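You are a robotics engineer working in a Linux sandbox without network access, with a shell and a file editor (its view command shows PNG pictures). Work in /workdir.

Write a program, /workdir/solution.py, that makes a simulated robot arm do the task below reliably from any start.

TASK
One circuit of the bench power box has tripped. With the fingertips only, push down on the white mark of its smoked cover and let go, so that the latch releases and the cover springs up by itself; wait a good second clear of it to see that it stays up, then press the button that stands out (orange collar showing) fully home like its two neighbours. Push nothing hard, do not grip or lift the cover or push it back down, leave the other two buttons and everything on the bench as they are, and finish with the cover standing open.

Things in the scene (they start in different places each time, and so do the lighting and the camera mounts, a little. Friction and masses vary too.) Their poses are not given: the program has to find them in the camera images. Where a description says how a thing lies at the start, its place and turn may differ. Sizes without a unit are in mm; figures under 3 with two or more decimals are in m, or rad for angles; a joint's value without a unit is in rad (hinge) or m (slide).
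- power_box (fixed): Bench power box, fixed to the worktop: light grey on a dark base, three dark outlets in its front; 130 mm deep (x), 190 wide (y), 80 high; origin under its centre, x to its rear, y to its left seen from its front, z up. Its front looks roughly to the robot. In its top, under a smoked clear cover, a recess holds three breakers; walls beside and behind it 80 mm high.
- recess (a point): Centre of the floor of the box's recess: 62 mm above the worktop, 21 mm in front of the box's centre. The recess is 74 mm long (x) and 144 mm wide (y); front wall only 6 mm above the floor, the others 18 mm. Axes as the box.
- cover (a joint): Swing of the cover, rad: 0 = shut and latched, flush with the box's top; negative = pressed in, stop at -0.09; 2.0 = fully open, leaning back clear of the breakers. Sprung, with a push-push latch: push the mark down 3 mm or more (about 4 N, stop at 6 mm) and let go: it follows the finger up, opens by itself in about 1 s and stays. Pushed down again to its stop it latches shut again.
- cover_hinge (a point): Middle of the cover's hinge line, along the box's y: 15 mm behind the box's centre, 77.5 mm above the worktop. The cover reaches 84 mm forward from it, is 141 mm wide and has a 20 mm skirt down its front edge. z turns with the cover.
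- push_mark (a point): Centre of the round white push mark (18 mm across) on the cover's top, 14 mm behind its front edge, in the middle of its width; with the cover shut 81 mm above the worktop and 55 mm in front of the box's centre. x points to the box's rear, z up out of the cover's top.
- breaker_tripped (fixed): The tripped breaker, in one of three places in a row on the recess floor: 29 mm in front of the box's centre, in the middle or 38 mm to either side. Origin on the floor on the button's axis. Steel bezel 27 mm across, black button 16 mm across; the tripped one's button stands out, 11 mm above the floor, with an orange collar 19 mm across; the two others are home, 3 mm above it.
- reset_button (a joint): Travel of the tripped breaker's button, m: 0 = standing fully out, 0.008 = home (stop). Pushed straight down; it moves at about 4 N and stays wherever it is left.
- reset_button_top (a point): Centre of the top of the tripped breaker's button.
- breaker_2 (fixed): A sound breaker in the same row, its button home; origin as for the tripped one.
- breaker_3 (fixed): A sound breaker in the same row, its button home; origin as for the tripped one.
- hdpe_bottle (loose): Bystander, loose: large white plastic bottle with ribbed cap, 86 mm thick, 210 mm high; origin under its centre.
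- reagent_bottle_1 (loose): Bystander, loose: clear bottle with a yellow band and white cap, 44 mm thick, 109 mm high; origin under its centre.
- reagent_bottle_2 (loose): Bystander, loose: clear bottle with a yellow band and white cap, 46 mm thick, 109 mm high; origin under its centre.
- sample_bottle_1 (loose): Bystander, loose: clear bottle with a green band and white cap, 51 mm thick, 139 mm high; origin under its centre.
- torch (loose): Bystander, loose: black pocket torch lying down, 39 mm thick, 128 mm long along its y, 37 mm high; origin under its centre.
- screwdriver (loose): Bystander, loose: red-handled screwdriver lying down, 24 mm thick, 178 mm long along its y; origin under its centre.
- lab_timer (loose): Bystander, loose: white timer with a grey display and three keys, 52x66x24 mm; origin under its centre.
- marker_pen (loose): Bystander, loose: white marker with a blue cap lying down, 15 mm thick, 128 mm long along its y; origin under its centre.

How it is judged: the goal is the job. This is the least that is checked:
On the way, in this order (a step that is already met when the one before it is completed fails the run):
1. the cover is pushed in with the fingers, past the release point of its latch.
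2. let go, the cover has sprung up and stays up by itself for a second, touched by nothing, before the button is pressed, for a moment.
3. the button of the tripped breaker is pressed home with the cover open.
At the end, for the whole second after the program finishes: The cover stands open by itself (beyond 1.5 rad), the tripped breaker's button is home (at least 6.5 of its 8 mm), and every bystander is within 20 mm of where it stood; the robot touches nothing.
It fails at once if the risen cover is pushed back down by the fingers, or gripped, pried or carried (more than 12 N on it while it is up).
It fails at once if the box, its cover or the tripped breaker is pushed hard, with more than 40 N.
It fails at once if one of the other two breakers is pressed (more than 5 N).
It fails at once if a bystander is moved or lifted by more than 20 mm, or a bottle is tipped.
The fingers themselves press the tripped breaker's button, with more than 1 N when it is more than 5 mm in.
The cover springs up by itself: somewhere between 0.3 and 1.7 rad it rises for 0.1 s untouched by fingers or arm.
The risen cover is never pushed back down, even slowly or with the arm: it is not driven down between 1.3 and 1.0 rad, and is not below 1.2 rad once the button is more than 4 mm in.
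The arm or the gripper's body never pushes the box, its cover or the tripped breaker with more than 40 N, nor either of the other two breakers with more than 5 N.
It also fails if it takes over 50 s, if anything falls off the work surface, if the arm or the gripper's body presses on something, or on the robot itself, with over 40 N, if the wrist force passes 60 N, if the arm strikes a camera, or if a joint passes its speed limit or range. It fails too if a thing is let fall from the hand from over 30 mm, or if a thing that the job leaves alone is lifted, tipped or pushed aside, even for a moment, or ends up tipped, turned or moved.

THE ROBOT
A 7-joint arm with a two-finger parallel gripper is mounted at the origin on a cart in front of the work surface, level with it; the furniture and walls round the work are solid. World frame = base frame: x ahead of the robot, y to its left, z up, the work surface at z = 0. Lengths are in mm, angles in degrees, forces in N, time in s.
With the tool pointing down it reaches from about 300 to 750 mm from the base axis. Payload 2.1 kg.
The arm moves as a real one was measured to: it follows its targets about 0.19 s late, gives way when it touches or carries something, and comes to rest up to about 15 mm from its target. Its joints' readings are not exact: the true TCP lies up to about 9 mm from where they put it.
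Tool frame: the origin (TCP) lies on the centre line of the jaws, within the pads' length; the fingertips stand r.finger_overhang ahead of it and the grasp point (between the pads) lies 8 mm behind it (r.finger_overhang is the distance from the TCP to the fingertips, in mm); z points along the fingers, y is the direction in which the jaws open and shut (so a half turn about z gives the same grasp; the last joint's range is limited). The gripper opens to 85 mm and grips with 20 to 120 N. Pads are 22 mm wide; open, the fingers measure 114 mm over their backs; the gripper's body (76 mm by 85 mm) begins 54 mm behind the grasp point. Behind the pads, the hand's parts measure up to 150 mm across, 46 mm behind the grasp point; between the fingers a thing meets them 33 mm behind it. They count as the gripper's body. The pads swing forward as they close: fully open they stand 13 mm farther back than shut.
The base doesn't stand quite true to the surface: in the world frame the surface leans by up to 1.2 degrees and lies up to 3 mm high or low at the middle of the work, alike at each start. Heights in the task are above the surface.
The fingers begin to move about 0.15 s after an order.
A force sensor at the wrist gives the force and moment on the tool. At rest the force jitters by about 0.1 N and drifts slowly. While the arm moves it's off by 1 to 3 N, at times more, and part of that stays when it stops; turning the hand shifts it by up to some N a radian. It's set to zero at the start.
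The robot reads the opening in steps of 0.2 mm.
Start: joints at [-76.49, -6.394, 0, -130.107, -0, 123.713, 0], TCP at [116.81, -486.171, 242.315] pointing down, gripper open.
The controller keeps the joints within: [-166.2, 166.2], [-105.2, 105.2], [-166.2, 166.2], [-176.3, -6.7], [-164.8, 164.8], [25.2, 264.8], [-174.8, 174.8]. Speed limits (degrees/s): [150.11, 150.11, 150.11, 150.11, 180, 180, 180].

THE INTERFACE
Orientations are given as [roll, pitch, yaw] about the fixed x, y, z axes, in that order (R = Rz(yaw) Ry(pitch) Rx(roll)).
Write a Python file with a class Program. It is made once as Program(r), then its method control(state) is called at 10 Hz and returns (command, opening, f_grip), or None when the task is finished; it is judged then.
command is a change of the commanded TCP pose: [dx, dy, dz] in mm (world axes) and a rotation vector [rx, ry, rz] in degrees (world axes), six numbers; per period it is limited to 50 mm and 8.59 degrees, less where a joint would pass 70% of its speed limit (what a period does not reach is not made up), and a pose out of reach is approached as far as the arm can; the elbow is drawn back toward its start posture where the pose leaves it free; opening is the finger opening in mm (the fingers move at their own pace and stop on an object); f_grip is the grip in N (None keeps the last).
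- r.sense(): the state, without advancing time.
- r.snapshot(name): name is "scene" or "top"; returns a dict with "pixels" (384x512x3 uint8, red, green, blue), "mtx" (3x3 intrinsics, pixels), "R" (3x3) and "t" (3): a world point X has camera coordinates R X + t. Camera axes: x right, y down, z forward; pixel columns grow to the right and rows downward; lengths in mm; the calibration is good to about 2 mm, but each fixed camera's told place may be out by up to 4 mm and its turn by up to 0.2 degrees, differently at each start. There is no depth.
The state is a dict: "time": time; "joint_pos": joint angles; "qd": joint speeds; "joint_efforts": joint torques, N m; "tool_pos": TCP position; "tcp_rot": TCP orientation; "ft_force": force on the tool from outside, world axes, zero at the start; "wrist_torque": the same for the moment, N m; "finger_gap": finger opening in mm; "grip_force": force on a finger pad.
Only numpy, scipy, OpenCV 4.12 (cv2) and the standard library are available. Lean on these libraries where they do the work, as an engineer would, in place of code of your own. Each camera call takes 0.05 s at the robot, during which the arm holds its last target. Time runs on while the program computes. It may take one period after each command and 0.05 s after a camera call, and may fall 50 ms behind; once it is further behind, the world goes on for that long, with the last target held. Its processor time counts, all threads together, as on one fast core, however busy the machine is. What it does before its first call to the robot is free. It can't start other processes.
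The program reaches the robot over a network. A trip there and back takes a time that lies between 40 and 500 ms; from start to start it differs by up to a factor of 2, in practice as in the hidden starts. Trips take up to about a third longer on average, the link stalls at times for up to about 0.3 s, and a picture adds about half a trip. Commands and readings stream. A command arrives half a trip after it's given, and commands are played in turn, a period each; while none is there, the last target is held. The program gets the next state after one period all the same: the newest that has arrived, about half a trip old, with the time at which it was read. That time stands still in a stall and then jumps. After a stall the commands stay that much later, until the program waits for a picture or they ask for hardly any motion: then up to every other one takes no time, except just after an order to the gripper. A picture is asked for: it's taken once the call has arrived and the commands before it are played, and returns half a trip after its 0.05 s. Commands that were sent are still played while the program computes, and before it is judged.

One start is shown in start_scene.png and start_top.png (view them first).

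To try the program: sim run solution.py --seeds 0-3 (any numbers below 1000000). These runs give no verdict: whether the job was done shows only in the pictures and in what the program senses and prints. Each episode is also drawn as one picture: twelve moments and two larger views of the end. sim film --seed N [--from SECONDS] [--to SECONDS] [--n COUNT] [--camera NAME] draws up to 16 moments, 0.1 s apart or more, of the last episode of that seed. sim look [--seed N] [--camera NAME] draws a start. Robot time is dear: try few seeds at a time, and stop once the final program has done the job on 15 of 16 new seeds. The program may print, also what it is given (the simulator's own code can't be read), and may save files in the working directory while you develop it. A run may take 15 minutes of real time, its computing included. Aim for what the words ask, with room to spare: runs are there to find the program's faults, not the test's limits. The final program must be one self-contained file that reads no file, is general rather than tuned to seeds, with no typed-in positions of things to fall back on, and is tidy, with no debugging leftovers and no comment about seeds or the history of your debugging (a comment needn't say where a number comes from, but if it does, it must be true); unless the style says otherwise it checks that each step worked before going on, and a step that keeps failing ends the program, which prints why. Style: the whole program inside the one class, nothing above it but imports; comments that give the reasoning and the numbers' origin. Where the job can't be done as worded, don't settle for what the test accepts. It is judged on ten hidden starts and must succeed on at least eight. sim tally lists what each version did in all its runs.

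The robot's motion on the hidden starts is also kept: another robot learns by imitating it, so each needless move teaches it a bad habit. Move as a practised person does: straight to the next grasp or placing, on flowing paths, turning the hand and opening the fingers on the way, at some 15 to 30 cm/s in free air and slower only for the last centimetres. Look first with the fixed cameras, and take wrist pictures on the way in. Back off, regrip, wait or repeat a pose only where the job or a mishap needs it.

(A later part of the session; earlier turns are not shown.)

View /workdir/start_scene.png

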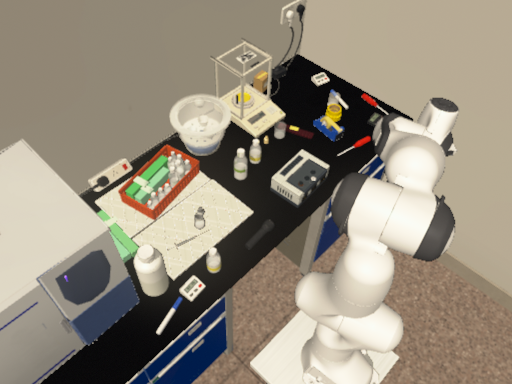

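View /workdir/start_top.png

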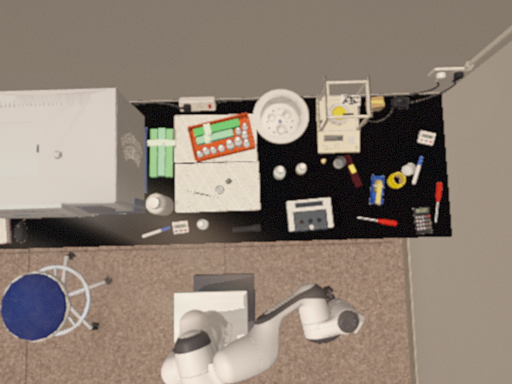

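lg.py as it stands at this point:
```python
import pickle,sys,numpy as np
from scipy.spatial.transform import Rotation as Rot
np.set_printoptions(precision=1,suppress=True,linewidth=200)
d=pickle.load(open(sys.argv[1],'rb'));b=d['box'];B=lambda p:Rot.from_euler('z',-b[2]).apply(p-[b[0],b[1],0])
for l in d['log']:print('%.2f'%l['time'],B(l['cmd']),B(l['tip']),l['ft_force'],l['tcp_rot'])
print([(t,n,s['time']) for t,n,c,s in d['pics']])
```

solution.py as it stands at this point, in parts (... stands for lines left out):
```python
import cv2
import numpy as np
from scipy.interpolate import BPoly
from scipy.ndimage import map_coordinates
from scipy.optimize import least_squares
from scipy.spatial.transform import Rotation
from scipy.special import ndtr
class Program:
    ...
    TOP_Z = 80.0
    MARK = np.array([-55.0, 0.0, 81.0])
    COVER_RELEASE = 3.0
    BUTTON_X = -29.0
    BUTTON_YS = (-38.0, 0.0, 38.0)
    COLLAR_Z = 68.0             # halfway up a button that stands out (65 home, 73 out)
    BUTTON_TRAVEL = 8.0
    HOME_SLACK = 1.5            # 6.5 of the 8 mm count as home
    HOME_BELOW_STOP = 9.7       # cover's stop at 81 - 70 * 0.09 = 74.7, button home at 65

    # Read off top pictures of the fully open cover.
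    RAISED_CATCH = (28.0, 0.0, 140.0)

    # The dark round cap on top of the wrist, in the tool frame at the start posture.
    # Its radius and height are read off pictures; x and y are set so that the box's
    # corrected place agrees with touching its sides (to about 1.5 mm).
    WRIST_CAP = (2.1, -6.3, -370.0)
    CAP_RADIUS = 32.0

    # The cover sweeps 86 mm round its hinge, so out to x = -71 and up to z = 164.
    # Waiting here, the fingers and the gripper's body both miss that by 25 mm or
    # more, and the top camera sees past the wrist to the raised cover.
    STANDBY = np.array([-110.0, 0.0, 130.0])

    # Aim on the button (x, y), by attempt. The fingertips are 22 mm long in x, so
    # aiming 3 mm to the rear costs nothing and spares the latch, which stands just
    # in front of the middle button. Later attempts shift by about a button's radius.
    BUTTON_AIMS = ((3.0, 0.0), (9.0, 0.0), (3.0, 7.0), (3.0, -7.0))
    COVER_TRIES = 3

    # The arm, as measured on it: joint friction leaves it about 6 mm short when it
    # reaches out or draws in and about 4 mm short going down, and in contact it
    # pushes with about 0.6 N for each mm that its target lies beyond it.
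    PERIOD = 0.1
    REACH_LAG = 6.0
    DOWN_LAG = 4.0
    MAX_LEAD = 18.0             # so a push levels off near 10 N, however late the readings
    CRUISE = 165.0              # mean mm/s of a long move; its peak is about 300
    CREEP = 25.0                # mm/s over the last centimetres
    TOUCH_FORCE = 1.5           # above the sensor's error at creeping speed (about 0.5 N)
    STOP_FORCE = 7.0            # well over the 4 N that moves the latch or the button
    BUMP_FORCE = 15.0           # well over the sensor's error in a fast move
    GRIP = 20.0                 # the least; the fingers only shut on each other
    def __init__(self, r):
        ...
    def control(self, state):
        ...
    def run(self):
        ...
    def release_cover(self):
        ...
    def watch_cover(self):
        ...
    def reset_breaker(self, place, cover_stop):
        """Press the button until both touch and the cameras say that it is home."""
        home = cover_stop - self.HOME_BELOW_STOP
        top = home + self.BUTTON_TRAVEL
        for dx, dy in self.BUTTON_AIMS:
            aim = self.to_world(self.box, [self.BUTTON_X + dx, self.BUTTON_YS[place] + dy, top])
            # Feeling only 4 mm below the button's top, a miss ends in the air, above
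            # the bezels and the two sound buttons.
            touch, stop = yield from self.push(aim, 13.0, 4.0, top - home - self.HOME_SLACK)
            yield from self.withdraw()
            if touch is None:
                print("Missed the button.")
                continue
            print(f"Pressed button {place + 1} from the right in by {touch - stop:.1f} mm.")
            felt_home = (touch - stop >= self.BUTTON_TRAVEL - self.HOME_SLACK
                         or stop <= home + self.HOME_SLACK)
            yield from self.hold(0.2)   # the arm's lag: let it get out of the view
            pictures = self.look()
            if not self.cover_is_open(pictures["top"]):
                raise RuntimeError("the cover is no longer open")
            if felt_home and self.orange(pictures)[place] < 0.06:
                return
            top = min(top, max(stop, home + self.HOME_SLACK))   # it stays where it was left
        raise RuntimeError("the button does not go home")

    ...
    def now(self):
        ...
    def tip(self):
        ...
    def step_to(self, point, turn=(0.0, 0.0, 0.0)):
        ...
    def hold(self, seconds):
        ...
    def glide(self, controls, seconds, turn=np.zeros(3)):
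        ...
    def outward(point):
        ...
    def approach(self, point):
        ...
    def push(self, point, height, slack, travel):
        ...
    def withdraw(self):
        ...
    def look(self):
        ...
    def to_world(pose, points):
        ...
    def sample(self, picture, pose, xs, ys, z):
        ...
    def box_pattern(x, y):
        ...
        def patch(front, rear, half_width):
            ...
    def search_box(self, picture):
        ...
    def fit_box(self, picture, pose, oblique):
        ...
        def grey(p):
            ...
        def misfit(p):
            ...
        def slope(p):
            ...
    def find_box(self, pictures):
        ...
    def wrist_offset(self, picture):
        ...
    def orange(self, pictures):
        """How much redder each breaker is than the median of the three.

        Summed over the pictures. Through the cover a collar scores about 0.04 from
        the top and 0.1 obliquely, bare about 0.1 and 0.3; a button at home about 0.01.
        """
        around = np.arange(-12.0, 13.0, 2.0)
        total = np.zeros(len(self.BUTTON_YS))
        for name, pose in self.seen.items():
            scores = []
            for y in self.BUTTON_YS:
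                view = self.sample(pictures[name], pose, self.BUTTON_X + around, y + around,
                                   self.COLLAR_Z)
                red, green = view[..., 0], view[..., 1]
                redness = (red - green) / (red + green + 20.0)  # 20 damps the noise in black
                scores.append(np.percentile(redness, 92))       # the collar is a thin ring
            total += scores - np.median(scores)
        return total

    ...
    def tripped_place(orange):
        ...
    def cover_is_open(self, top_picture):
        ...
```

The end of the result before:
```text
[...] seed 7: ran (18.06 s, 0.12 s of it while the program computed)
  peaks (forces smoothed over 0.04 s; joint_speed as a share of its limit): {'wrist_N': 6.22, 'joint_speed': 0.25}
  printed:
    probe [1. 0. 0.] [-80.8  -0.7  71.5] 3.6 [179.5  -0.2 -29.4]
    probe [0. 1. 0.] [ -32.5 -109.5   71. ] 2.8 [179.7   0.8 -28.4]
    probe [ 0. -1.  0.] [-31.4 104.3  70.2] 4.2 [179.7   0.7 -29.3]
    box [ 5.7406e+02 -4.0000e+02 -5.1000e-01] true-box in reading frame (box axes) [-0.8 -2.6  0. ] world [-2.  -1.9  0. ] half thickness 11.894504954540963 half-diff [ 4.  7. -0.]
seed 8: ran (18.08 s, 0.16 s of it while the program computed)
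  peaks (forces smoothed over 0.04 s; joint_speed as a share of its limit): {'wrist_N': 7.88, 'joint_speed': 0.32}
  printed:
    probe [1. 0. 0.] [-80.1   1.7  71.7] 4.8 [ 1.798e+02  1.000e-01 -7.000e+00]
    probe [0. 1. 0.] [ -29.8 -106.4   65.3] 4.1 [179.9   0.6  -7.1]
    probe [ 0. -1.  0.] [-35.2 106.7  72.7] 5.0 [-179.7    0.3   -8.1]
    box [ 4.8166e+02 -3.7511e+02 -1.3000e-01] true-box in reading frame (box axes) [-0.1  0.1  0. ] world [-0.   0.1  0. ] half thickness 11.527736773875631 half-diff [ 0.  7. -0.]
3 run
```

```bash
cd /workdir; sed -i 's/(to about 1.5 mm)/(to about 2 mm)/' solution.py; cat solution.py wrap.txt > dev.py
(cat dev.py; cat <<'E'
    BUTTON_AIMS=((3.,19.),(-12.,0.),(3.,0.))
    n=0
    def approach(s,p):
        s.n+=1; s.MAX_LEAD=5. if s.n==1 else 18.
        yield from super().approach(p)
E
) > f1.py
sim run f1.py --seeds 2; f=$(ls data/r*.pkl | tail -1); python3 lg.py $f | awk '{gsub(/[][]/," ")} $7<78 {print}'
```

```text
seed 2: ran (24.08 s, 0.19 s of it while the program computed)
  peaks (forces smoothed over 0.04 s; joint_speed as a share of its limit): {'wrist_N': 12.95, 'joint_speed': 0.18}
  printed:
    push t=4.7 err(box) [-0.4 -1.8  0.9] (np.float64(82.58404822187933), np.float64(81.93779365901327))
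    Pushed the cover in by 0.6 mm.
    push t=11.8 err(box) [-1.6  0.2 -6.3] (np.float64(82.79098499753437), np.float64(76.29134391208527))
    Pushed the cover in by 6.5 mm.
    push t=16.9 err(box) [-2.2  0.2 -5.4] (None, np.float64(69.21145442335158))
    Missed the button.
    push t=21.1 err(box) [-1.2 -0.2 -7.6] (np.float64(73.87344508003251), np.float64(66.97619262172854))
    Pressed button 2 from the right in by 6.9 mm.
    Done: the cover stands open and the button is home.
    data/r1799219594495224237.pkl [ 4.8292e+02 -4.2446e+02 -3.6000e-01]
seed 2 drawn, picture: /workdir/pics/film_21_2.png
1 run
11.62  -49.4  -0.9  62.1   -56.8   0.3  77.8   -1.   1.5  3.5   -179.9    0.7  -19.8 
11.72  -49.4  -0.9  59.6   -56.6   0.2  76.2   -4.4  4.8 11.2   -179.9    0.7  -19.8 
11.82  -49.5  -0.9  63.    -56.6   0.2  76.3   -4.1  3.8 10.3   -179.9    0.7  -19.8 
11.92  -50.   -0.9  70.5   -56.6   0.2  76.3   -4.3  4.1 10.4   -179.9    0.7  -19.8 
12.03  -51.9  -0.8  79.5   -56.6   0.2  76.3   -4.2  4.  10.7   -179.9    0.7  -19.8 
12.12  -56.   -0.6  88.8   -56.6   0.2  76.3   -4.   4.  10.2   -179.9    0.7  -19.8 
12.22  -62.8  -0.2  97.7   -56.5   0.1  76.6   -3.2  3.4  5.1   -179.9    0.7  -19.8 
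12.32  -72.1   0.2 105.9   -56.3   0.   77.1   -2.1  2.9  3.    -179.9    0.6  -19.9 
16.60  -21.3  19.6  67.6   -26.   17.1  76.    -0.  -0.2  0.3   179.9   0.  -19.9 
16.70  -21.2  19.8  66.6   -26.7  17.8  73.7   -0.4  0.1  0.1   179.9   0.2 -19.9 
16.79  -21.   19.9  66.6   -27.5  18.5  71.5   -0.2 -0.2  0.    -180.     0.4  -19.9 
16.89  -21.1  19.9  69.4   -28.2  19.2  69.2   -0.3 -0.2  0.6   -179.9    0.6  -19.9 
16.99  -21.8  19.7  75.6   -28.5  19.7  67.5    0.3 -0.  -0.3   -179.9    0.7  -19.9 
17.09  -24.6  19.2  83.3   -28.6  19.9  66.9    0.   0.2 -0.2   -179.9    0.7  -19.9 
17.19  -30.5  18.2  91.3   -27.8  19.7  67.6   -0.4 -0.  -0.1   -179.9    0.6  -19.9 
17.30  -40.2  16.4  99.1   -25.6  18.9  69.5    0.1  0.2 -0.    -180.     0.4  -19.9 
17.39  -53.5  13.9 106.7   -24.   18.3  72.6    0.1  0.7 -0.3   179.9   0.1 -19.9 
20.09  -33.2   2.3  66.6   -42.6  -0.9  77.4   -0.1  0.4  0.1   179.8   0.7 -19.9 
20.20  -33.    2.3  66.6   -42.5  -0.2  74.7   -0.1  0.6  0.8   179.8   0.8 -19.9 
20.29  -33.    2.3  66.6   -42.4  -0.2  73.9   -2.1 -0.1  3.5   179.8   0.8 -19.9 
20.39  -33.    2.3  64.1   -42.4  -0.2  73.9   -2.   0.2  3.6   179.8   0.8 -19.9 
20.49  -33.    2.3  61.6   -42.4  -0.2  73.8   -2.1  0.2  3.8   179.8   0.8 -19.9 
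20.59  -33.    2.3  59.1   -42.4  -0.2  73.7   -2.1  0.2  4.    179.8   0.8 -19.9 
20.69  -33.    2.3  56.6   -42.4  -0.2  73.    -2.   0.5  3.8   179.8   0.8 -19.9 
20.79  -33.    2.3  54.1   -42.4  -0.1  71.2   -2.4  0.6  4.2   179.9   0.8 -19.9 
20.89  -33.    2.3  51.6   -42.4  -0.1  68.7   -2.7 -0.6  4.1   179.9   0.8 -19.9 
20.99  -33.    2.3  49.1   -42.2  -0.2  67.    -6.1  2.6  9.5   179.9   0.8 -19.9 
21.10  -33.    2.3  53.3   -42.2  -0.2  67.    -6.   2.8  9.7   179.9   0.8 -20.  
21.19  -33.7   2.3  62.8   -42.2  -0.2  66.9   -6.2  2.5 10.9   179.9   0.8 -20.  
21.29  -36.1   2.3  73.9   -42.2  -0.2  66.9   -6.1  2.7 11.3   179.9   0.8 -20.  
21.40  -41.2   2.3  85.1   -42.2  -0.2  67.    -6.1  2.5 10.3   179.9   0.8 -20.  
21.49  -49.7   2.3  95.5   -42.1  -0.3  67.2   -5.   2.1  5.    179.8   0.8 -20.  
21.60  -61.3   2.4 104.7   -41.4  -0.5  68.    -0.3  0.1 -0.4   179.8   0.7 -20.  
21.69  -75.    2.4 112.8   -40.1  -1.   71.    -0.7 -0.1  0.    179.7   0.4 -20.  
 ('start', 'top', 0.0917), ('start', 'scene', 0.225), ('p2', 'top', 6.2333), ('p3', 'top', 6.5583), ('p4', 'top', 6.875), ('p5', 'top', 7.2), ('p6', 'top', 7.5167), ('p7', 'top', 7.8333), ('p8', 'top', 8.15), ('p9', 'top', 8.475), ('p10', 'top', 8.7917), ('p11', 'top', 9.125), ('p12', 'top', 13.3333), ('p13', 'top', 13.65), ('p14', 'scene', 13.775), ('p15', 'top', 14.7917), ('p16', 'top', 22.6417), ('p17', 'scene', 22.7583)
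```

```bash
cd /workdir; python3 - <<'E'
s=open('solution.py').read()
def rep(a,b):
    global s
    assert s.count(a)==1,a
    s=s.replace(a,b)
rep('''    # aiming 3 mm to the rear costs nothing and spares the latch, which stands just
    # in front of the middle button. Later attempts shift by about a button's radius.
    BUTTON_AIMS = ((3.0, 0.0), (9.0, 0.0), (3.0, 7.0), (3.0, -7.0))''','''    # aiming 3 mm to the rear costs nothing and keeps them from the latch and the front
    # wall. They are thinner in y, so later attempts shift that way by a button's radius.
    BUTTON_AIMS = ((3.0, 0.0), (3.0, 8.0), (3.0, -8.0))''')
rep('''            # Feeling only 4 mm below the button's top, a miss ends in the air, above
            # the bezels and the two sound buttons.''','''            # Feeling only 4 mm below the button's top, a miss ends before the fingers
            # can press on a bezel or on a sound button.''')
rep('''        around = np.arange(-12.0, 13.0, 2.0)''','''        around = np.arange(-12.0, 13.0, 2.0)    # the collar's radius and a pixel's blur''')
open('solution.py','w').write(s)
E
cat solution.py; sim run solution.py --seeds 100-103
```

```text
import cv2
import numpy as np
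from scipy.interpolate import BPoly
from scipy.ndimage import map_coordinates
from scipy.optimize import least_squares
from scipy.spatial.transform import Rotation
from scipy.special import ndtr


class Program:
    """Pop the power box's cover open and press the tripped breaker home.

    Both pushes are made with the shut fingertips, straight down. The fixed cameras
    give the box's place relative to the arm's wrist; the heights come from touch,
    with the cover's stop as the datum for the button.
    Lengths are in mm, and positions are those of the fingertips. The box frame
    has x to the box's rear, y to its left and z up from the worktop.
    """

    # The box, from the task's description.
    TOP_Z = 80.0
    MARK = np.array([-55.0, 0.0, 81.0])
    COVER_RELEASE = 3.0
    BUTTON_X = -29.0
    BUTTON_YS = (-38.0, 0.0, 38.0)
    COLLAR_Z = 68.0             # halfway up a button that stands out (65 home, 73 out)
    BUTTON_TRAVEL = 8.0
    HOME_SLACK = 1.5            # 6.5 of the 8 mm count as home
    HOME_BELOW_STOP = 9.7       # cover's stop at 81 - 70 * 0.09 = 74.7, button home at 65

    # Read off top pictures of the fully open cover.
    RAISED_CATCH = (28.0, 0.0, 140.0)

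    # The dark round cap on top of the wrist, in the tool frame at the start posture.
    # Its radius and height are read off pictures; x and y are set so that the box's
    # corrected place agrees with touching its sides (to about 2 mm).
    WRIST_CAP = (2.1, -6.3, -370.0)
    CAP_RADIUS = 32.0

    # The cover sweeps 86 mm round its hinge, so out to x = -71 and up to z = 164.
    # Waiting here, the fingers and the gripper's body both miss that by 25 mm or
    # more, and the top camera sees past the wrist to the raised cover.
    STANDBY = np.array([-110.0, 0.0, 130.0])

    # Aim on the button (x, y), by attempt. The fingertips are 22 mm long in x, so
    # aiming 3 mm to the rear costs nothing and keeps them from the latch and the front
    # wall. They are thinner in y, so later attempts shift that way by a button's radius.
    BUTTON_AIMS = ((3.0, 0.0), (3.0, 8.0), (3.0, -8.0))
    COVER_TRIES = 3

    # The arm, as measured on it: joint friction leaves it about 6 mm short when it
    # reaches out or draws in and about 4 mm short going down, and in contact it
    # pushes with about 0.6 N for each mm that its target lies beyond it.
    PERIOD = 0.1
    REACH_LAG = 6.0
    DOWN_LAG = 4.0
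    MAX_LEAD = 18.0             # so a push levels off near 10 N, however late the readings
    CRUISE = 165.0              # mean mm/s of a long move; its peak is about 300
    CREEP = 25.0                # mm/s over the last centimetres
    TOUCH_FORCE = 1.5           # above the sensor's error at creeping speed (about 0.5 N)
    STOP_FORCE = 7.0            # well over the 4 N that moves the latch or the button
    BUMP_FORCE = 15.0           # well over the sensor's error in a fast move
    GRIP = 20.0                 # the least; the fingers only shut on each other

    def __init__(self, r):
        self.r = r
        self.state = r.sense()
        self.target = self.tip()    # the commanded position: the sum of all commands
        self.attitude = Rotation.from_euler("xyz", self.state["tcp_rot"], degrees=True)
        self.opening = self.state["finger_gap"]
        self.box = None             # (x, y, yaw) of the box in the world
        self.seen = {}              # the same, as each camera has it
        self.steps = self.run()

    def control(self, state):
        self.state = state
        command = next(self.steps, None)
        return None if command is None else (command, self.opening, self.GRIP)

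    # ------------------------------------------------------------------ the job

    def run(self):
        try:
            pictures = self.look()
            self.find_box(pictures)
            orange = self.orange(pictures)
            self.opening = 0.0
            cover_stop = yield from self.release_cover()
            orange += yield from self.watch_cover()
            yield from self.reset_breaker(self.tripped_place(orange), cover_stop)
            print("Done: the cover stands open and the button is home.")
        except RuntimeError as reason:
            print(f"Stopped: {reason}.")

    def release_cover(self):
        """Push the mark and let go until the cover rises; return its stop's height."""
        # Until it is touched, the mark's height is as uncertain as the lean of the
        # worktop and the arm's readings make it.
        mark, slack = self.to_world(self.box, self.MARK), 15.0
        for _ in range(self.COVER_TRIES):
            touch, stop = yield from self.push(mark, 16.0, slack, self.COVER_RELEASE)
            yield from self.withdraw()
            if touch is None:
                raise RuntimeError("felt no cover under the mark")
            print(f"Pushed the cover in by {touch - stop:.1f} mm.")
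            # It takes about 1 s to open, part of which the withdrawal has used.
            deadline = self.now() + 3.0
            while self.now() < deadline:
                yield from self.hold(0.2)
                if self.cover_is_open(self.r.snapshot("top")):
                    return stop
            mark[2], slack = touch, 4.0
        raise RuntimeError("the cover does not spring up")

    def watch_cover(self):
        """See the cover stay up for a second; return what the bare collars show."""
        until = self.now() + 1.0
        scene = self.r.snapshot("scene")
        yield from self.hold(until - self.now())
        top = self.r.snapshot("top")
        if not self.cover_is_open(top):
            raise RuntimeError("the cover did not stay up")
        return self.orange({"top": top, "scene": scene})

    def reset_breaker(self, place, cover_stop):
        """Press the button until both touch and the cameras say that it is home."""
        home = cover_stop - self.HOME_BELOW_STOP
        top = home + self.BUTTON_TRAVEL
        for dx, dy in self.BUTTON_AIMS:
            aim = self.to_world(self.box, [self.BUTTON_X + dx, self.BUTTON_YS[place] + dy, top])
            # Feeling only 4 mm below the button's top, a miss ends before the fingers
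            # can press on a bezel or on a sound button.
            touch, stop = yield from self.push(aim, 13.0, 4.0, top - home - self.HOME_SLACK)
            yield from self.withdraw()
            if touch is None:
                print("Missed the button.")
                continue
            print(f"Pressed button {place + 1} from the right in by {touch - stop:.1f} mm.")
            felt_home = (touch - stop >= self.BUTTON_TRAVEL - self.HOME_SLACK
                         or stop <= home + self.HOME_SLACK)
            yield from self.hold(0.2)   # the arm's lag: let it get out of the view
            pictures = self.look()
            if not self.cover_is_open(pictures["top"]):
                raise RuntimeError("the cover is no longer open")
            if felt_home and self.orange(pictures)[place] < 0.06:
                return
            top = min(top, max(stop, home + self.HOME_SLACK))   # it stays where it was left
        raise RuntimeError("the button does not go home")

    # ------------------------------------------------------------------- motion

    def now(self):
        return self.r.sense()["time"]

    def tip(self):
        hand = Rotation.from_euler("xyz", self.state["tcp_rot"], degrees=True)
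        return self.state["tool_pos"] + hand.apply([0.0, 0.0, self.r.finger_overhang])

    def step_to(self, point, turn=(0.0, 0.0, 0.0)):
        command = np.r_[point - self.target, turn]
        self.target = np.array(point)
        return command

    def hold(self, seconds):
        for _ in range(int(np.ceil(seconds / self.PERIOD - 1e-6))):
            yield np.zeros(6)

    def glide(self, controls, seconds, turn=np.zeros(3)):
        """Follow a Bezier curve while making a turn (rotation vector, degrees).

        A repeated control point brings the curve to rest at that end.
        """
        phase = np.linspace(0.0, 1.0, round(seconds / self.PERIOD) + 1)
        path = BPoly(np.array(controls)[:, None, :], [0.0, 1.0])(phase)
        turned = BPoly(np.repeat([0.0, 1.0], 3)[:, None], [0.0, 1.0])(phase)
        for point, share in zip(path[1:], np.diff(turned)):
            yield self.step_to(point, turn * share)

    @staticmethod
    def outward(point):
        return np.r_[point[:2] / np.linalg.norm(point[:2]), 0.0]

    def approach(self, point):
        """Reach a point and arrive creeping downward, the hand square to the box."""
        # With the jaws along the box's y, the hand's narrow side faces the raised cover.
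        square = Rotation.from_euler("xyz", [np.pi, 0.0, self.box[2]])
        turn = (square * self.attitude.inv()).as_rotvec(degrees=True)
        self.attitude = square
        start, end = self.target, point + self.REACH_LAG * self.outward(point)
        seconds = max(1.1, np.linalg.norm(end - start) / self.CRUISE)
        rise = np.array([0.0, 0.0, self.CREEP * seconds / 5])   # end speed of a quintic
        rest = self.state["ft_force"]
        for command in self.glide([start] * 3 + [end + 2 * rise, end + rise, end], seconds, turn):
            yield command
            if np.linalg.norm(self.state["ft_force"] - rest) > self.BUMP_FORCE:
                yield from self.glide([self.target] * 3 + [start] * 3, seconds)
                raise RuntimeError("bumped into something on the way to the box")

    def push(self, point, height, slack, travel):
        """Come down on a point from `height` above it and push it to its stop.

        The surface is expected no more than `slack` below the point, and to give
        way by at least `travel`. Returns the heights at which it was touched
        (None if it was not) and at which the fingers stopped.
        """
        yield from self.approach(point + [0.0, 0.0, height])
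        lowest = point[2] - slack
        free_forces, heights = [], []
        touch, last_time, stalled = None, None, 0
        deadline = self.state["time"] + 6.0
        while self.state["time"] < deadline:
            tip, force = self.tip(), self.state["ft_force"][2]
            error = (point - tip)[:2]
            creeping = tip[2] < point[2] + height + self.DOWN_LAG
            goal = self.target.copy()
            floor = tip[2] - self.MAX_LEAD
            if touch is None:
                floor = max(floor, lowest - self.DOWN_LAG)

            if self.state["time"] != last_time:     # a stalled link repeats its last reading
                last_time = self.state["time"]
                heights.append(tip[2])
                # A fast move shifts the sensor's zero, so it is taken afresh on the way down.
                if not free_forces or (touch is None and tip[2] > point[2] + height / 2):
                    free_forces.append(force)
                load = force - np.median(free_forces)
                if load < self.TOUCH_FORCE or not creeping:
                    touch = None
                elif touch is None and tip[2] >= lowest:    # anything lower is something else
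                    touch = tip[2]

                still = len(heights) > 1 and heights[-2] - tip[2] < 0.3
                stalled = stalled + 1 if still and goal[2] < floor + 0.5 else 0
                if touch is None:
                    over = tip[2] < lowest
                else:
                    over = still and load > self.STOP_FORCE and touch - tip[2] >= travel
                if over or stalled >= 8:    # 0.8 s outlasts the link's and the arm's delay
                    break
                if touch is None and creeping:
                    goal[:2] += 0.15 * error    # low gain: an order shows some 4 readings later

            # Go on down, unless the fingers are still more than 6 mm off to the side.
            if touch is not None or not creeping or np.linalg.norm(error) < 6.0:
                goal[2] = min(goal[2], max(goal[2] - self.CREEP * self.PERIOD, floor))
            yield self.step_to(goal)
        return touch, self.tip()[2]

    def withdraw(self):
        """Lift off, then curve back toward the robot, out of the cover's way."""
        end = self.to_world(self.box, self.STANDBY)
        end -= self.REACH_LAG * self.outward(end)
        # Straight up to clear the box's top first. From there the path still climbs more
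        # steeply than the cover lies as it follows the fingers (about 0.4 rad), so that
        # sliding off its edge does not press it back.
        above = np.r_[self.target[:2], self.TOP_Z + 20.0]
        yield from self.glide([self.target] * 2 + [above] * 2 + [end] * 3, 1.2)

    # ------------------------------------------------------------------- vision

    def look(self):
        return {name: self.r.snapshot(name) for name in ("top", "scene")}

    @staticmethod
    def to_world(pose, points):
        return Rotation.from_euler("z", pose[2]).apply(points) + [pose[0], pose[1], 0.0]

    def sample(self, picture, pose, xs, ys, z):
        """The colours seen on a level grid at height z in the frame `pose`."""
        grid = np.stack(np.meshgrid(xs, ys, [z], indexing="ij"), -1).reshape(-1, 3)
        rays = (self.to_world(pose, grid) @ picture["R"].T + picture["t"]) @ picture["mtx"].T
        rows_cols = (rays[:, 1::-1] / rays[:, 2:]).T
        colours = [map_coordinates(picture["pixels"][..., k], rows_cols, np.float32, order=1)
                   for k in range(3)]
        return np.stack(colours, -1).reshape(len(xs), len(ys), 3)

    @staticmethod
    def box_pattern(x, y):
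        """Brightness of the shut box's top (1) on the dark bench (0).

        The sizes are the task's. The vent behind the cover, the grey levels and
        the blur of 2.6 mm (a pixel is about 4 mm) were read off pictures.
        """
        blur = 2.6

        def patch(front, rear, half_width):
            return ((ndtr((x - front) / blur) - ndtr((x - rear) / blur))
                    * (ndtr((y + half_width) / blur) - ndtr((y - half_width) / blur)))

        case = patch(-65, 65, 95) - patch(-65, 16, 72)
        cover, vent = patch(-69, 16, 72), patch(33, 53, 58)
        mark = ndtr((9 - np.hypot(x + 55, y)) / blur)
        return case + 0.35 * cover + 0.65 * mark - 0.7 * vent

    def search_box(self, picture):
        """A rough pose, by matching the pattern all over the arm's reach."""
        xs, ys = np.arange(150.0, 900.0, 4.0), np.arange(-850.0, 850.0, 4.0)
        view = self.sample(picture, (0.0, 0.0, 0.0), xs, ys, self.TOP_Z).mean(2)
        half = 29   # cells; holds the box's half diagonal of 115 mm
        x, y = 4.0 * np.mgrid[-half:half + 1, -half:half + 1]
        matches = []
        for yaw in np.radians(np.arange(-78, 79, 6)):   # its front looks roughly to the robot
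            c, s = np.cos(yaw), np.sin(yaw)
            pattern = self.box_pattern(c * x + s * y, c * y - s * x).astype(np.float32)
            scores = cv2.matchTemplate(view, pattern, cv2.TM_CCOEFF_NORMED)
            _, score, _, (col, row) = cv2.minMaxLoc(scores)
            matches.append((score, xs[row + half], ys[col + half], yaw))
        return np.array(max(matches)[1:])

    def fit_box(self, picture, pose, oblique):
        """Refine a pose in one picture; also return the pattern's correlation there."""
        # The oblique camera also sees the light front and left walls: leave those edges out.
        xs = np.arange(-61.0 if oblique else -75.0, 76.0, 2.0)
        ys = np.arange(-105.0, 90.0 if oblique else 106.0, 2.0)
        pattern = self.box_pattern(*np.meshgrid(xs, ys, indexing="ij")).ravel()

        def grey(p):
            return self.sample(picture, p, xs, ys, self.TOP_Z).mean(2).ravel()

        def misfit(p):
            view = grey(p)
            gain, black = np.polyfit(pattern, view, 1)
            return (view - black) / max(gain, 1.0) - pattern

        steps = np.array([1.0, 1.0, 0.01])

        def slope(p):
            return np.stack([misfit(p + d) - misfit(p - d) for d in np.diag(steps)], 1) / (2 * steps)

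        pose = least_squares(misfit, pose, slope, x_scale=steps, loss="soft_l1",
                             f_scale=0.1, ftol=1e-3, max_nfev=15).x
        return pose, np.corrcoef(grey(pose), pattern)[0, 1]

    def find_box(self, pictures):
        rough = self.search_box(pictures["top"])
        for name, picture in pictures.items():
            pose, match = self.fit_box(picture, rough, oblique=name == "scene")
            if match > 0.8:     # a clear view gives 0.95 or more
                self.seen[name] = pose
        if "top" not in self.seen:
            raise RuntimeError("cannot find the power box with its cover shut")
        self.box = np.mean(list(self.seen.values()), axis=0)
        # The camera's mount and the arm's readings together put the fingers up to 12 mm
        # off, near the edge of the button. Measuring from the wrist cancels both.
        offset = self.wrist_offset(pictures["top"])
        if offset is None:
            print("Cannot see the wrist: aiming by the mean of the cameras.")
        else:
            self.box[:2] = self.seen["top"][:2] - offset

    def wrist_offset(self, picture):
        """How far (x, y) the wrist's cap is seen from where the arm's readings put it."""
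        x, y, z = self.state["tool_pos"] + self.attitude.apply(self.WRIST_CAP)
        reach, half = 25, 38    # mm searched each way; radius of the cap and its light rim
        around = np.arange(-reach - half, reach + half + 1.0)
        view = self.sample(picture, (x, y, 0.0), around, around, z).mean(2)
        radius = np.hypot(*np.mgrid[-half:half + 1, -half:half + 1])
        disc = ndtr((radius - self.CAP_RADIUS) / 2.5).astype(np.float32)
        scores = cv2.matchTemplate(view, disc, cv2.TM_CCOEFF_NORMED,
                                   mask=(radius < half).astype(np.float32))
        _, score, _, (col, row) = cv2.minMaxLoc(scores)
        return np.array([row - reach, col - reach]) if score > 0.7 else None    # 0.9 is usual

    def orange(self, pictures):
        """How much redder each breaker is than the median of the three.

        Summed over the pictures. Through the cover a collar scores about 0.04 from
        the top and 0.1 obliquely, bare about 0.1 and 0.3; a button at home about 0.01.
        """
        around = np.arange(-12.0, 13.0, 2.0)    # the collar's radius and a pixel's blur
        total = np.zeros(len(self.BUTTON_YS))
        for name, pose in self.seen.items():
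            scores = []
            for y in self.BUTTON_YS:
                view = self.sample(pictures[name], pose, self.BUTTON_X + around, y + around,
                                   self.COLLAR_Z)
                red, green = view[..., 0], view[..., 1]
                redness = (red - green) / (red + green + 20.0)  # 20 damps the noise in black
                scores.append(np.percentile(redness, 92))       # the collar is a thin ring
            total += scores - np.median(scores)
        return total

    @staticmethod
    def tripped_place(orange):
        if orange.max() < 0.05:
            raise RuntimeError("no breaker shows an orange collar")
        return int(orange.argmax())

    def cover_is_open(self, top_picture):
        """Whether the white catch under the mark shows where the open cover holds it."""
        x, y, z = self.RAISED_CATCH
        near = np.arange(-3.0, 4.0, 1.5)
        left, catch, right = (
            self.sample(top_picture, self.seen["top"], x + near, y + side + near, z).mean()
            for side in (22.0, 0.0, -22.0))
        # Open, it is about twice as bright as the smoked cover on either side. Shut,
        # all three spots show the same light strip of the box's top.
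        return catch > 1.4 * max(left, right)
seed 100: ran (12.88 s, 0.16 s of it while the program computed)
  peaks (forces smoothed over 0.04 s; joint_speed as a share of its limit): {'wrist_N': 15.38, 'joint_speed': 0.21}
  printed:
    Pushed the cover in by 6.6 mm.
    Pressed button 2 from the right in by 7.6 mm.
    Done: the cover stands open and the button is home.
seed 101: ran (13.23 s, 0.12 s of it while the program computed)
  peaks (forces smoothed over 0.04 s; joint_speed as a share of its limit): {'wrist_N': 15.04, 'joint_speed': 0.21}
  printed:
    Pushed the cover in by 5.6 mm.
    Pressed button 3 from the right in by 7.7 mm.
    Done: the cover stands open and the button is home.
seed 102: ran (13.43 s, 0.15 s of it while the program computed)
  peaks (forces smoothed over 0.04 s; joint_speed as a share of its limit): {'wrist_N': 16.13, 'joint_speed': 0.23}
  printed:
    Pushed the cover in by 5.6 mm.
    Pressed button 2 from the right in by 7.5 mm.
    Done: the cover stands open and the button is home.
seed 103: ran (12.61 s, 0.14 s of it while the program computed)
  peaks (forces smoothed over 0.04 s; joint_speed as a share of its limit): {'wrist_N': 15.64, 'joint_speed': 0.24}
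  printed:
    Pushed the cover in by 5.6 mm.
    Pressed button 3 from the right in by 6.6 mm.
    Done: the cover stands open and the button is home.
seed 100 drawn, picture: /workdir/pics/film_25_100.png
seed 101 drawn, picture: /workdir/pics/film_25_101.png
seed 102 drawn, picture: /workdir/pics/film_25_102.png
seed 103 drawn, picture: /workdir/pics/film_25_103.png
4 run
```

```bash
cd /workdir; python3 - <<'E'
s=open('solution.py').read()
def rep(a,b):
    global s
    assert s.count(a)==1,a
    s=s.replace(a,b)
rep('# halfway up a button that stands out (65 home, 73 out)',"# between the recess floor (62) and a tripped button's top (73)")
rep('''    # Its radius and height are read off pictures; x and y are set so that the box's
    # corrected place agrees with touching its sides (to about 2 mm).''','''    # Its radius is read off pictures and its height is an estimate; x and y are set so
    # that the box's corrected place agrees with touching its sides (to about 2 mm).''')
open('solution.py','w').write(s)
E
cat > ends.py <<'E'
import cv2,glob,sys,numpy as np
ims=[]
for s in range(int(sys.argv[1]),int(sys.argv[2])+1):
    f=sorted(glob.glob('pics/film_*_%d.png'%s))[-1];im=cv2.imread(f)[675:]
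    c=cv2.resize(im[170:310,300:470],None,fx=2.6,fy=2.6,interpolation=cv2.INTER_CUBIC);cv2.putText(c,str(s),(5,25),0,.8,(0,255,255),2);ims.append(c)
cv2.imwrite('pics/ends.png',np.vstack([np.hstack(ims[i:i+4]) for i in range(0,len(ims),4)]))
E
python3 ends.py 100 103; sim film --seed 102 --from 4.2 --to 7.2 --n 16 --camera top
```

View /workdir/pics/ends.png

```text
picture: /workdir/pics/part_1_102.png
```

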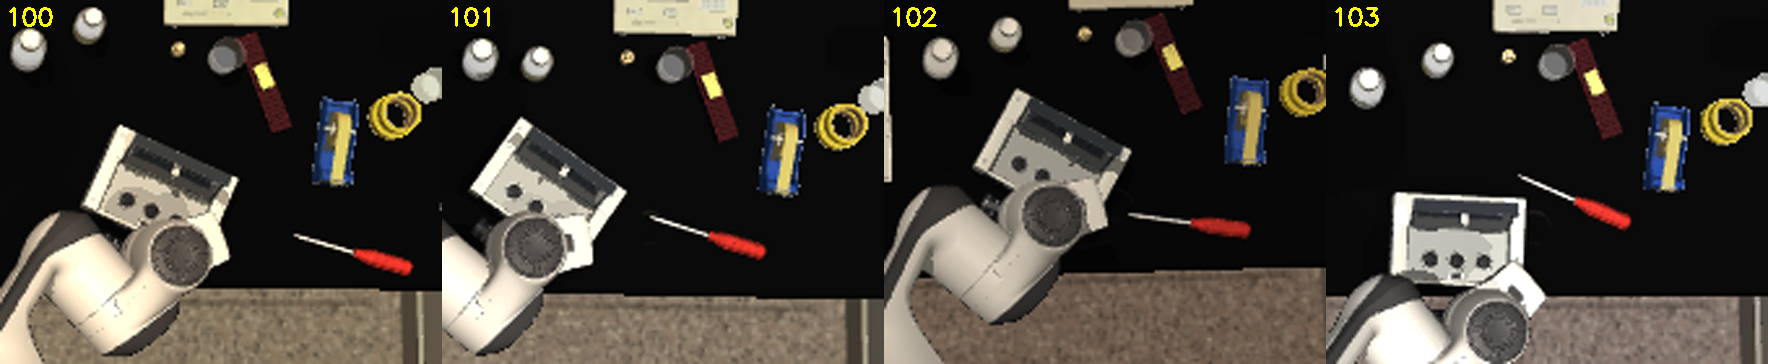

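```bash
cd /workdir; python3 - <<'E'
s=open('solution.py').read()
a='"""Press the button until both touch and the cameras say that it is home."""'
assert a in s
s=s.replace(a,'''"""Press the button until it feels home and no camera shows its collar.

        The arm can hide a button from both cameras, so touch is the main check.
        """''')
open('solution.py','w').write(s)
E
sim run solution.py --seeds 200-207 | grep -v -e drawn -e printed:; python3 ends.py 200 207
```

View /workdir/pics/ends.png

View /workdir/pics/part_1_102.png

```text
seed 200: ran (13.62 s, 0.12 s of it while the program computed)
  peaks (forces smoothed over 0.04 s; joint_speed as a share of its limit): {'wrist_N': 16.14, 'joint_speed': 0.23}
    Pushed the cover in by 6.2 mm.
    Pressed button 3 from the right in by 8.0 mm.
    Done: the cover stands open and the button is home.
seed 201: ran (12.91 s, 0.1 s of it while the program computed)
  peaks (forces smoothed over 0.04 s; joint_speed as a share of its limit): {'wrist_N': 15.13, 'joint_speed': 0.17}
    Pushed the cover in by 5.7 mm.
    Pressed button 2 from the right in by 7.6 mm.
    Done: the cover stands open and the button is home.
seed 202: ran (12.99 s, 0.13 s of it while the program computed)
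  peaks (forces smoothed over 0.04 s; joint_speed as a share of its limit): {'wrist_N': 14.9, 'joint_speed': 0.19}
    Pushed the cover in by 5.7 mm.
    Pressed button 2 from the right in by 7.7 mm.
    Done: the cover stands open and the button is home.
seed 203: ran (12.45 s, 0.13 s of it while the program computed)
  peaks (forces smoothed over 0.04 s; joint_speed as a share of its limit): {'wrist_N': 15.82, 'joint_speed': 0.24}
    Pushed the cover in by 5.4 mm.
    Pressed button 1 from the right in by 8.1 mm.
    Done: the cover stands open and the button is home.
seed 204: ran (13.14 s, 0.13 s of it while the program computed)
  peaks (forces smoothed over 0.04 s; joint_speed as a share of its limit): {'wrist_N': 14.74, 'joint_speed': 0.19}
    Pushed the cover in by 5.8 mm.
    Pressed button 3 from the right in by 7.8 mm.
    Done: the cover stands open and the button is home.
seed 205: ran (12.87 s, 0.11 s of it while the program computed)
  peaks (forces smoothed over 0.04 s; joint_speed as a share of its limit): {'wrist_N': 16.5, 'joint_speed': 0.25}
    Pushed the cover in by 5.8 mm.
    Pressed button 1 from the right in by 7.9 mm.
    Done: the cover stands open and the button is home.
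seed 206: ran (13.32 s, 0.15 s of it while the program computed)
  peaks (forces smoothed over 0.04 s; joint_speed as a share of its limit): {'wrist_N': 14.96, 'joint_speed': 0.21}
    Pushed the cover in by 6.0 mm.
    Pressed button 3 from the right in by 7.5 mm.
    Done: the cover stands open and the button is home.
seed 207: ran (13.5 s, 0.15 s of it while the program computed)
  peaks (forces smoothed over 0.04 s; joint_speed as a share of its limit): {'wrist_N': 14.89, 'joint_speed': 0.26}
    Pushed the cover in by 5.7 mm.
    Pressed button 1 from the right in by 7.6 mm.
    Done: the cover stands open and the button is home.
8 run
```

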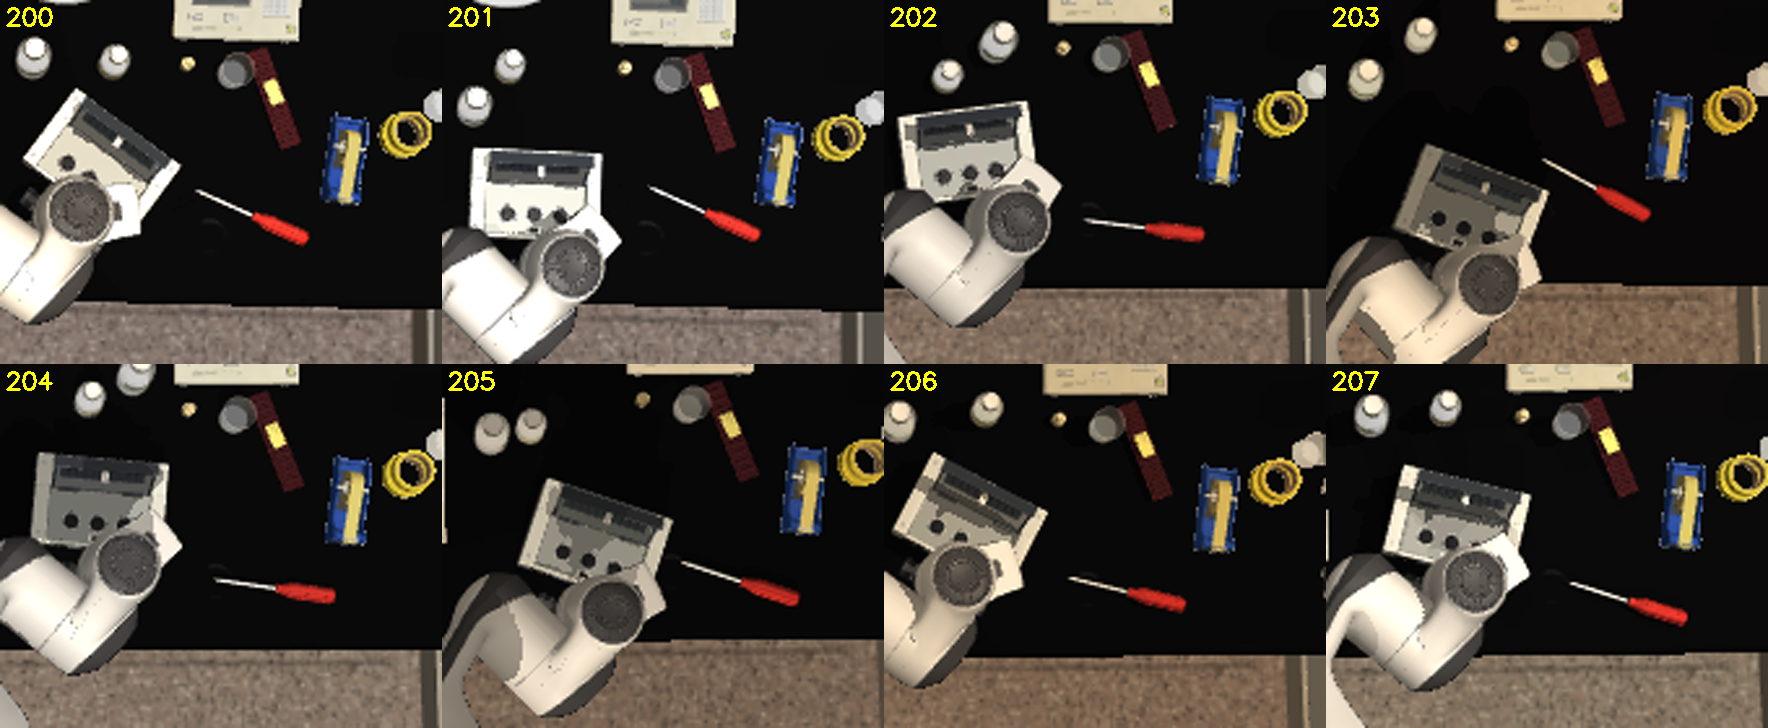

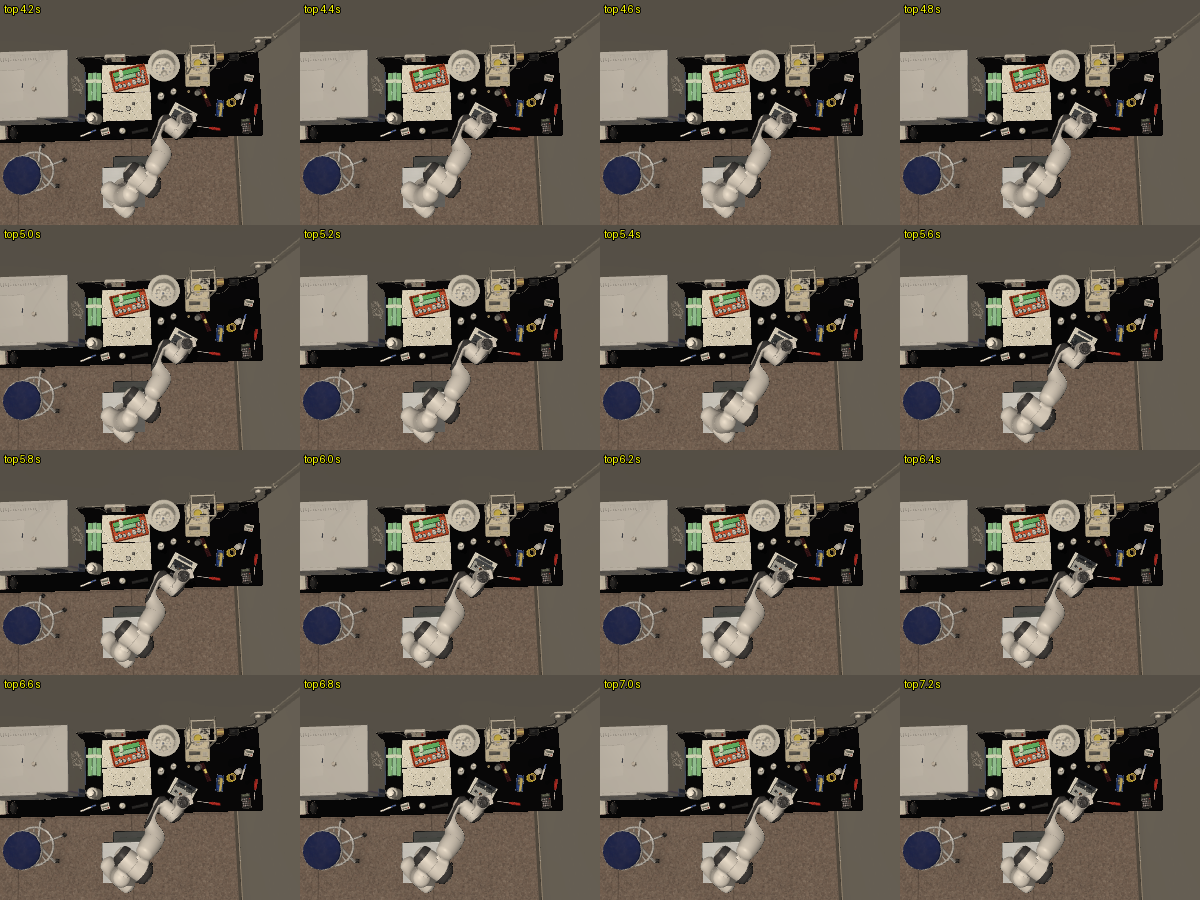

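```bash
cd /workdir; cat solution.py wrap.txt > dev.py; sim run dev.py --seeds 205-206 | grep -e push -e Done; cat > off3.py <<'E'
import pickle,glob,numpy as np
from solution import Program
P=Program.__new__(Program);near=np.arange(-3,4,1.5)
for f in sorted(glob.glob('data/r*.pkl')):
    d=pickle.load(open(f,'rb'));o=[]
    for t,n,c,s in d['pics']:
        if n=='top':
            v=[P.sample(c,d['seen']['top'],28+near,y+near,140).mean() for y in(22,0,-22)];o.append('%.2f'%(v[1]/max(v[0],v[2])))
    print(d['box'].round(1),o,np.round(v))
E
python3 off3.py
```

```text
    push t=4.2 err(box) [-1.1 -1.2 -4.8] (np.float64(81.79025689407062), np.float64(76.20081033610995))
    push t=9.9 err(box) [ 1.7 -1.2 -6.9] (np.float64(75.17065053844748), np.float64(67.59470137226975))
    Done: the cover stands open and the button is home.
    push t=4.5 err(box) [-0.4 -2.1 -5.7] (np.float64(81.41287777969077), np.float64(75.28047245706168))
    push t=10.4 err(box) [ 1.2 -1.2 -8.1] (np.float64(72.95781439445295), np.float64(65.47245042142559))
    Done: the cover stands open and the button is home.
[ 5.259e+02 -4.039e+02 -1.000e-01] ['0.93', '0.93', '2.42', '3.20', '3.19'] [ 59. 193.  61.]
[ 4.838e+02 -4.529e+02 -2.000e-01] ['1.02', '1.02', '2.89', '2.91', '2.94'] [ 72. 213.  72.]
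[ 4.842e+02 -4.149e+02 -4.000e-01] ['1.00', '1.00', '2.95', '3.22', '3.28'] [ 59. 194.  59.]
[ 4.842e+02 -4.149e+02 -4.000e-01] ['1.00', '1.00', '3.01', '3.21', '3.13'] [ 59. 194.  62.]
[ 4.845e+02 -3.471e+02 -3.000e-01] ['0.98', '0.98', '2.56', '2.88', '2.92'] [ 71. 216.  74.]
[ 4.829e+02 -4.245e+02 -4.000e-01] ['1.00', '1.01', '1.01', '1.00', '1.00', '1.00', '1.00', '1.01', '1.00', '1.00', '1.01', '1.01', '2.75', '3.20', '3.22'] [ 58. 193.  60.]
[ 5.536e+02 -3.856e+02 -5.000e-01] ['1.04', '1.03', '2.13', '2.31', '2.36'] [ 82. 193.  82.]
[ 4.993e+02 -4.443e+02 -3.000e-01] ['0.81', '0.99', '2.08', '2.07', '2.04'] [ 70. 146.  72.]
```

```bash
cd /workdir; sim run solution.py --seeds 208-215 | grep -v -e drawn -e printed:; python3 ends.py 208 215; sim tally
```

View /workdir/pics/ends.png

```text
seed 208: ran (12.69 s, 0.12 s of it while the program computed)
  peaks (forces smoothed over 0.04 s; joint_speed as a share of its limit): {'wrist_N': 15.29, 'joint_speed': 0.23}
    Pushed the cover in by 5.7 mm.
    Pressed button 1 from the right in by 8.1 mm.
    Done: the cover stands open and the button is home.
seed 209: ran (12.98 s, 0.14 s of it while the program computed)
  peaks (forces smoothed over 0.04 s; joint_speed as a share of its limit): {'wrist_N': 15.41, 'joint_speed': 0.23}
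    Pushed the cover in by 5.2 mm.
    Pressed button 3 from the right in by 8.0 mm.
    Done: the cover stands open and the button is home.
seed 210: ran (13.57 s, 0.16 s of it while the program computed)
  peaks (forces smoothed over 0.04 s; joint_speed as a share of its limit): {'wrist_N': 16.46, 'joint_speed': 0.24}
    Pushed the cover in by 6.2 mm.
    Pressed button 1 from the right in by 7.7 mm.
    Done: the cover stands open and the button is home.
seed 211: ran (13.37 s, 0.12 s of it while the program computed)
  peaks (forces smoothed over 0.04 s; joint_speed as a share of its limit): {'wrist_N': 16.8, 'joint_speed': 0.24}
    Pushed the cover in by 5.7 mm.
    Pressed button 3 from the right in by 6.6 mm.
    Done: the cover stands open and the button is home.
seed 212: ran (13.38 s, 0.14 s of it while the program computed)
  peaks (forces smoothed over 0.04 s; joint_speed as a share of its limit): {'wrist_N': 15.7, 'joint_speed': 0.2}
    Pushed the cover in by 6.2 mm.
    Pressed button 2 from the right in by 7.3 mm.
    Done: the cover stands open and the button is home.
seed 213: ran (13.19 s, 0.15 s of it while the program computed)
  peaks (forces smoothed over 0.04 s; joint_speed as a share of its limit): {'wrist_N': 14.85, 'joint_speed': 0.25}
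    Pushed the cover in by 5.9 mm.
    Pressed button 1 from the right in by 7.9 mm.
    Done: the cover stands open and the button is home.
seed 214: ran (13.16 s, 0.09 s of it while the program computed)
  peaks (forces smoothed over 0.04 s; joint_speed as a share of its limit): {'wrist_N': 15.19, 'joint_speed': 0.2}
    Pushed the cover in by 6.0 mm.
    Pressed button 3 from the right in by 7.2 mm.
    Done: the cover stands open and the button is home.
seed 215: ran (13.1 s, 0.14 s of it while the program computed)
  peaks (forces smoothed over 0.04 s; joint_speed as a share of its limit): {'wrist_N': 14.99, 'joint_speed': 0.2}
    Pushed the cover in by 5.9 mm.
    Pressed button 2 from the right in by 7.5 mm.
    Done: the cover stands open and the button is home.
8 run
version 1, grab.py: 4 runs, on seeds 0-3; peak wrist force 0 N, highest fall 0 mm, largest shift of a thing to be left alone 0 mm
version 2, exp1.py: 2 runs, on seeds 0-1; peak wrist force 11 N, highest fall 0 mm, largest shift of a thing to be left alone 0 mm
version 3, dev.py: 3 runs, on seeds 2-4; peak wrist force 16 N, highest fall 0 mm, largest shift of a thing to be left alone 0 mm
version 4, f1.py: 1 runs, on seeds 2; peak wrist force 16 N, highest fall 0 mm, largest shift of a thing to be left alone 0 mm
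version 5, f2.py: 1 runs, on seeds 5; peak wrist force 12 N, highest fall 0 mm, largest shift of a thing to be left alone 0 mm
version 6, probe.py: 6 runs, on seeds 0-5; peak wrist force 16 N, highest fall 0 mm, largest shift of a thing to be left alone 0 mm
version 7, probe.py: 3 runs, on seeds 6-8; peak wrist force 8 N, highest fall 0 mm, largest shift of a thing to be left alone 0 mm
version 8, f1.py: 1 runs, on seeds 2; peak wrist force 13 N, highest fall 0 mm, largest shift of a thing to be left alone 0 mm
version 9, solution.py: 4 runs, on seeds 100-103; peak wrist force 16 N, highest fall 0 mm, largest shift of a thing to be left alone 0 mm
version 10, solution.py as it stands: 16 runs, on seeds 200-215; peak wrist force 17 N, highest fall 0 mm, largest shift of a thing to be left alone 0 mm
version 11, dev.py: 2 runs, on seeds 205-206; peak wrist force 16 N, highest fall 0 mm, largest shift of a thing to be left alone 0 mm
```

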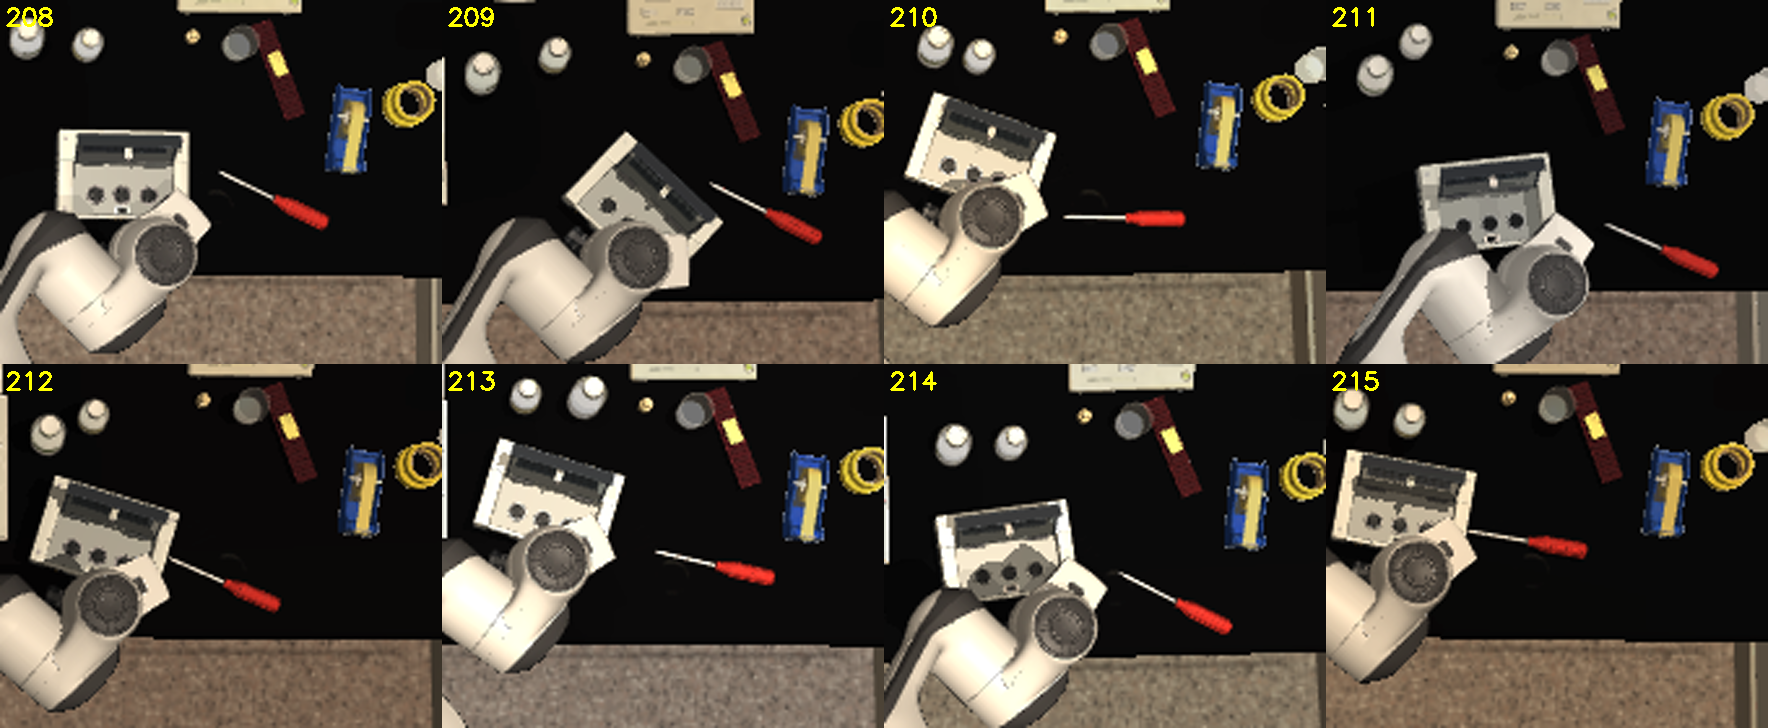

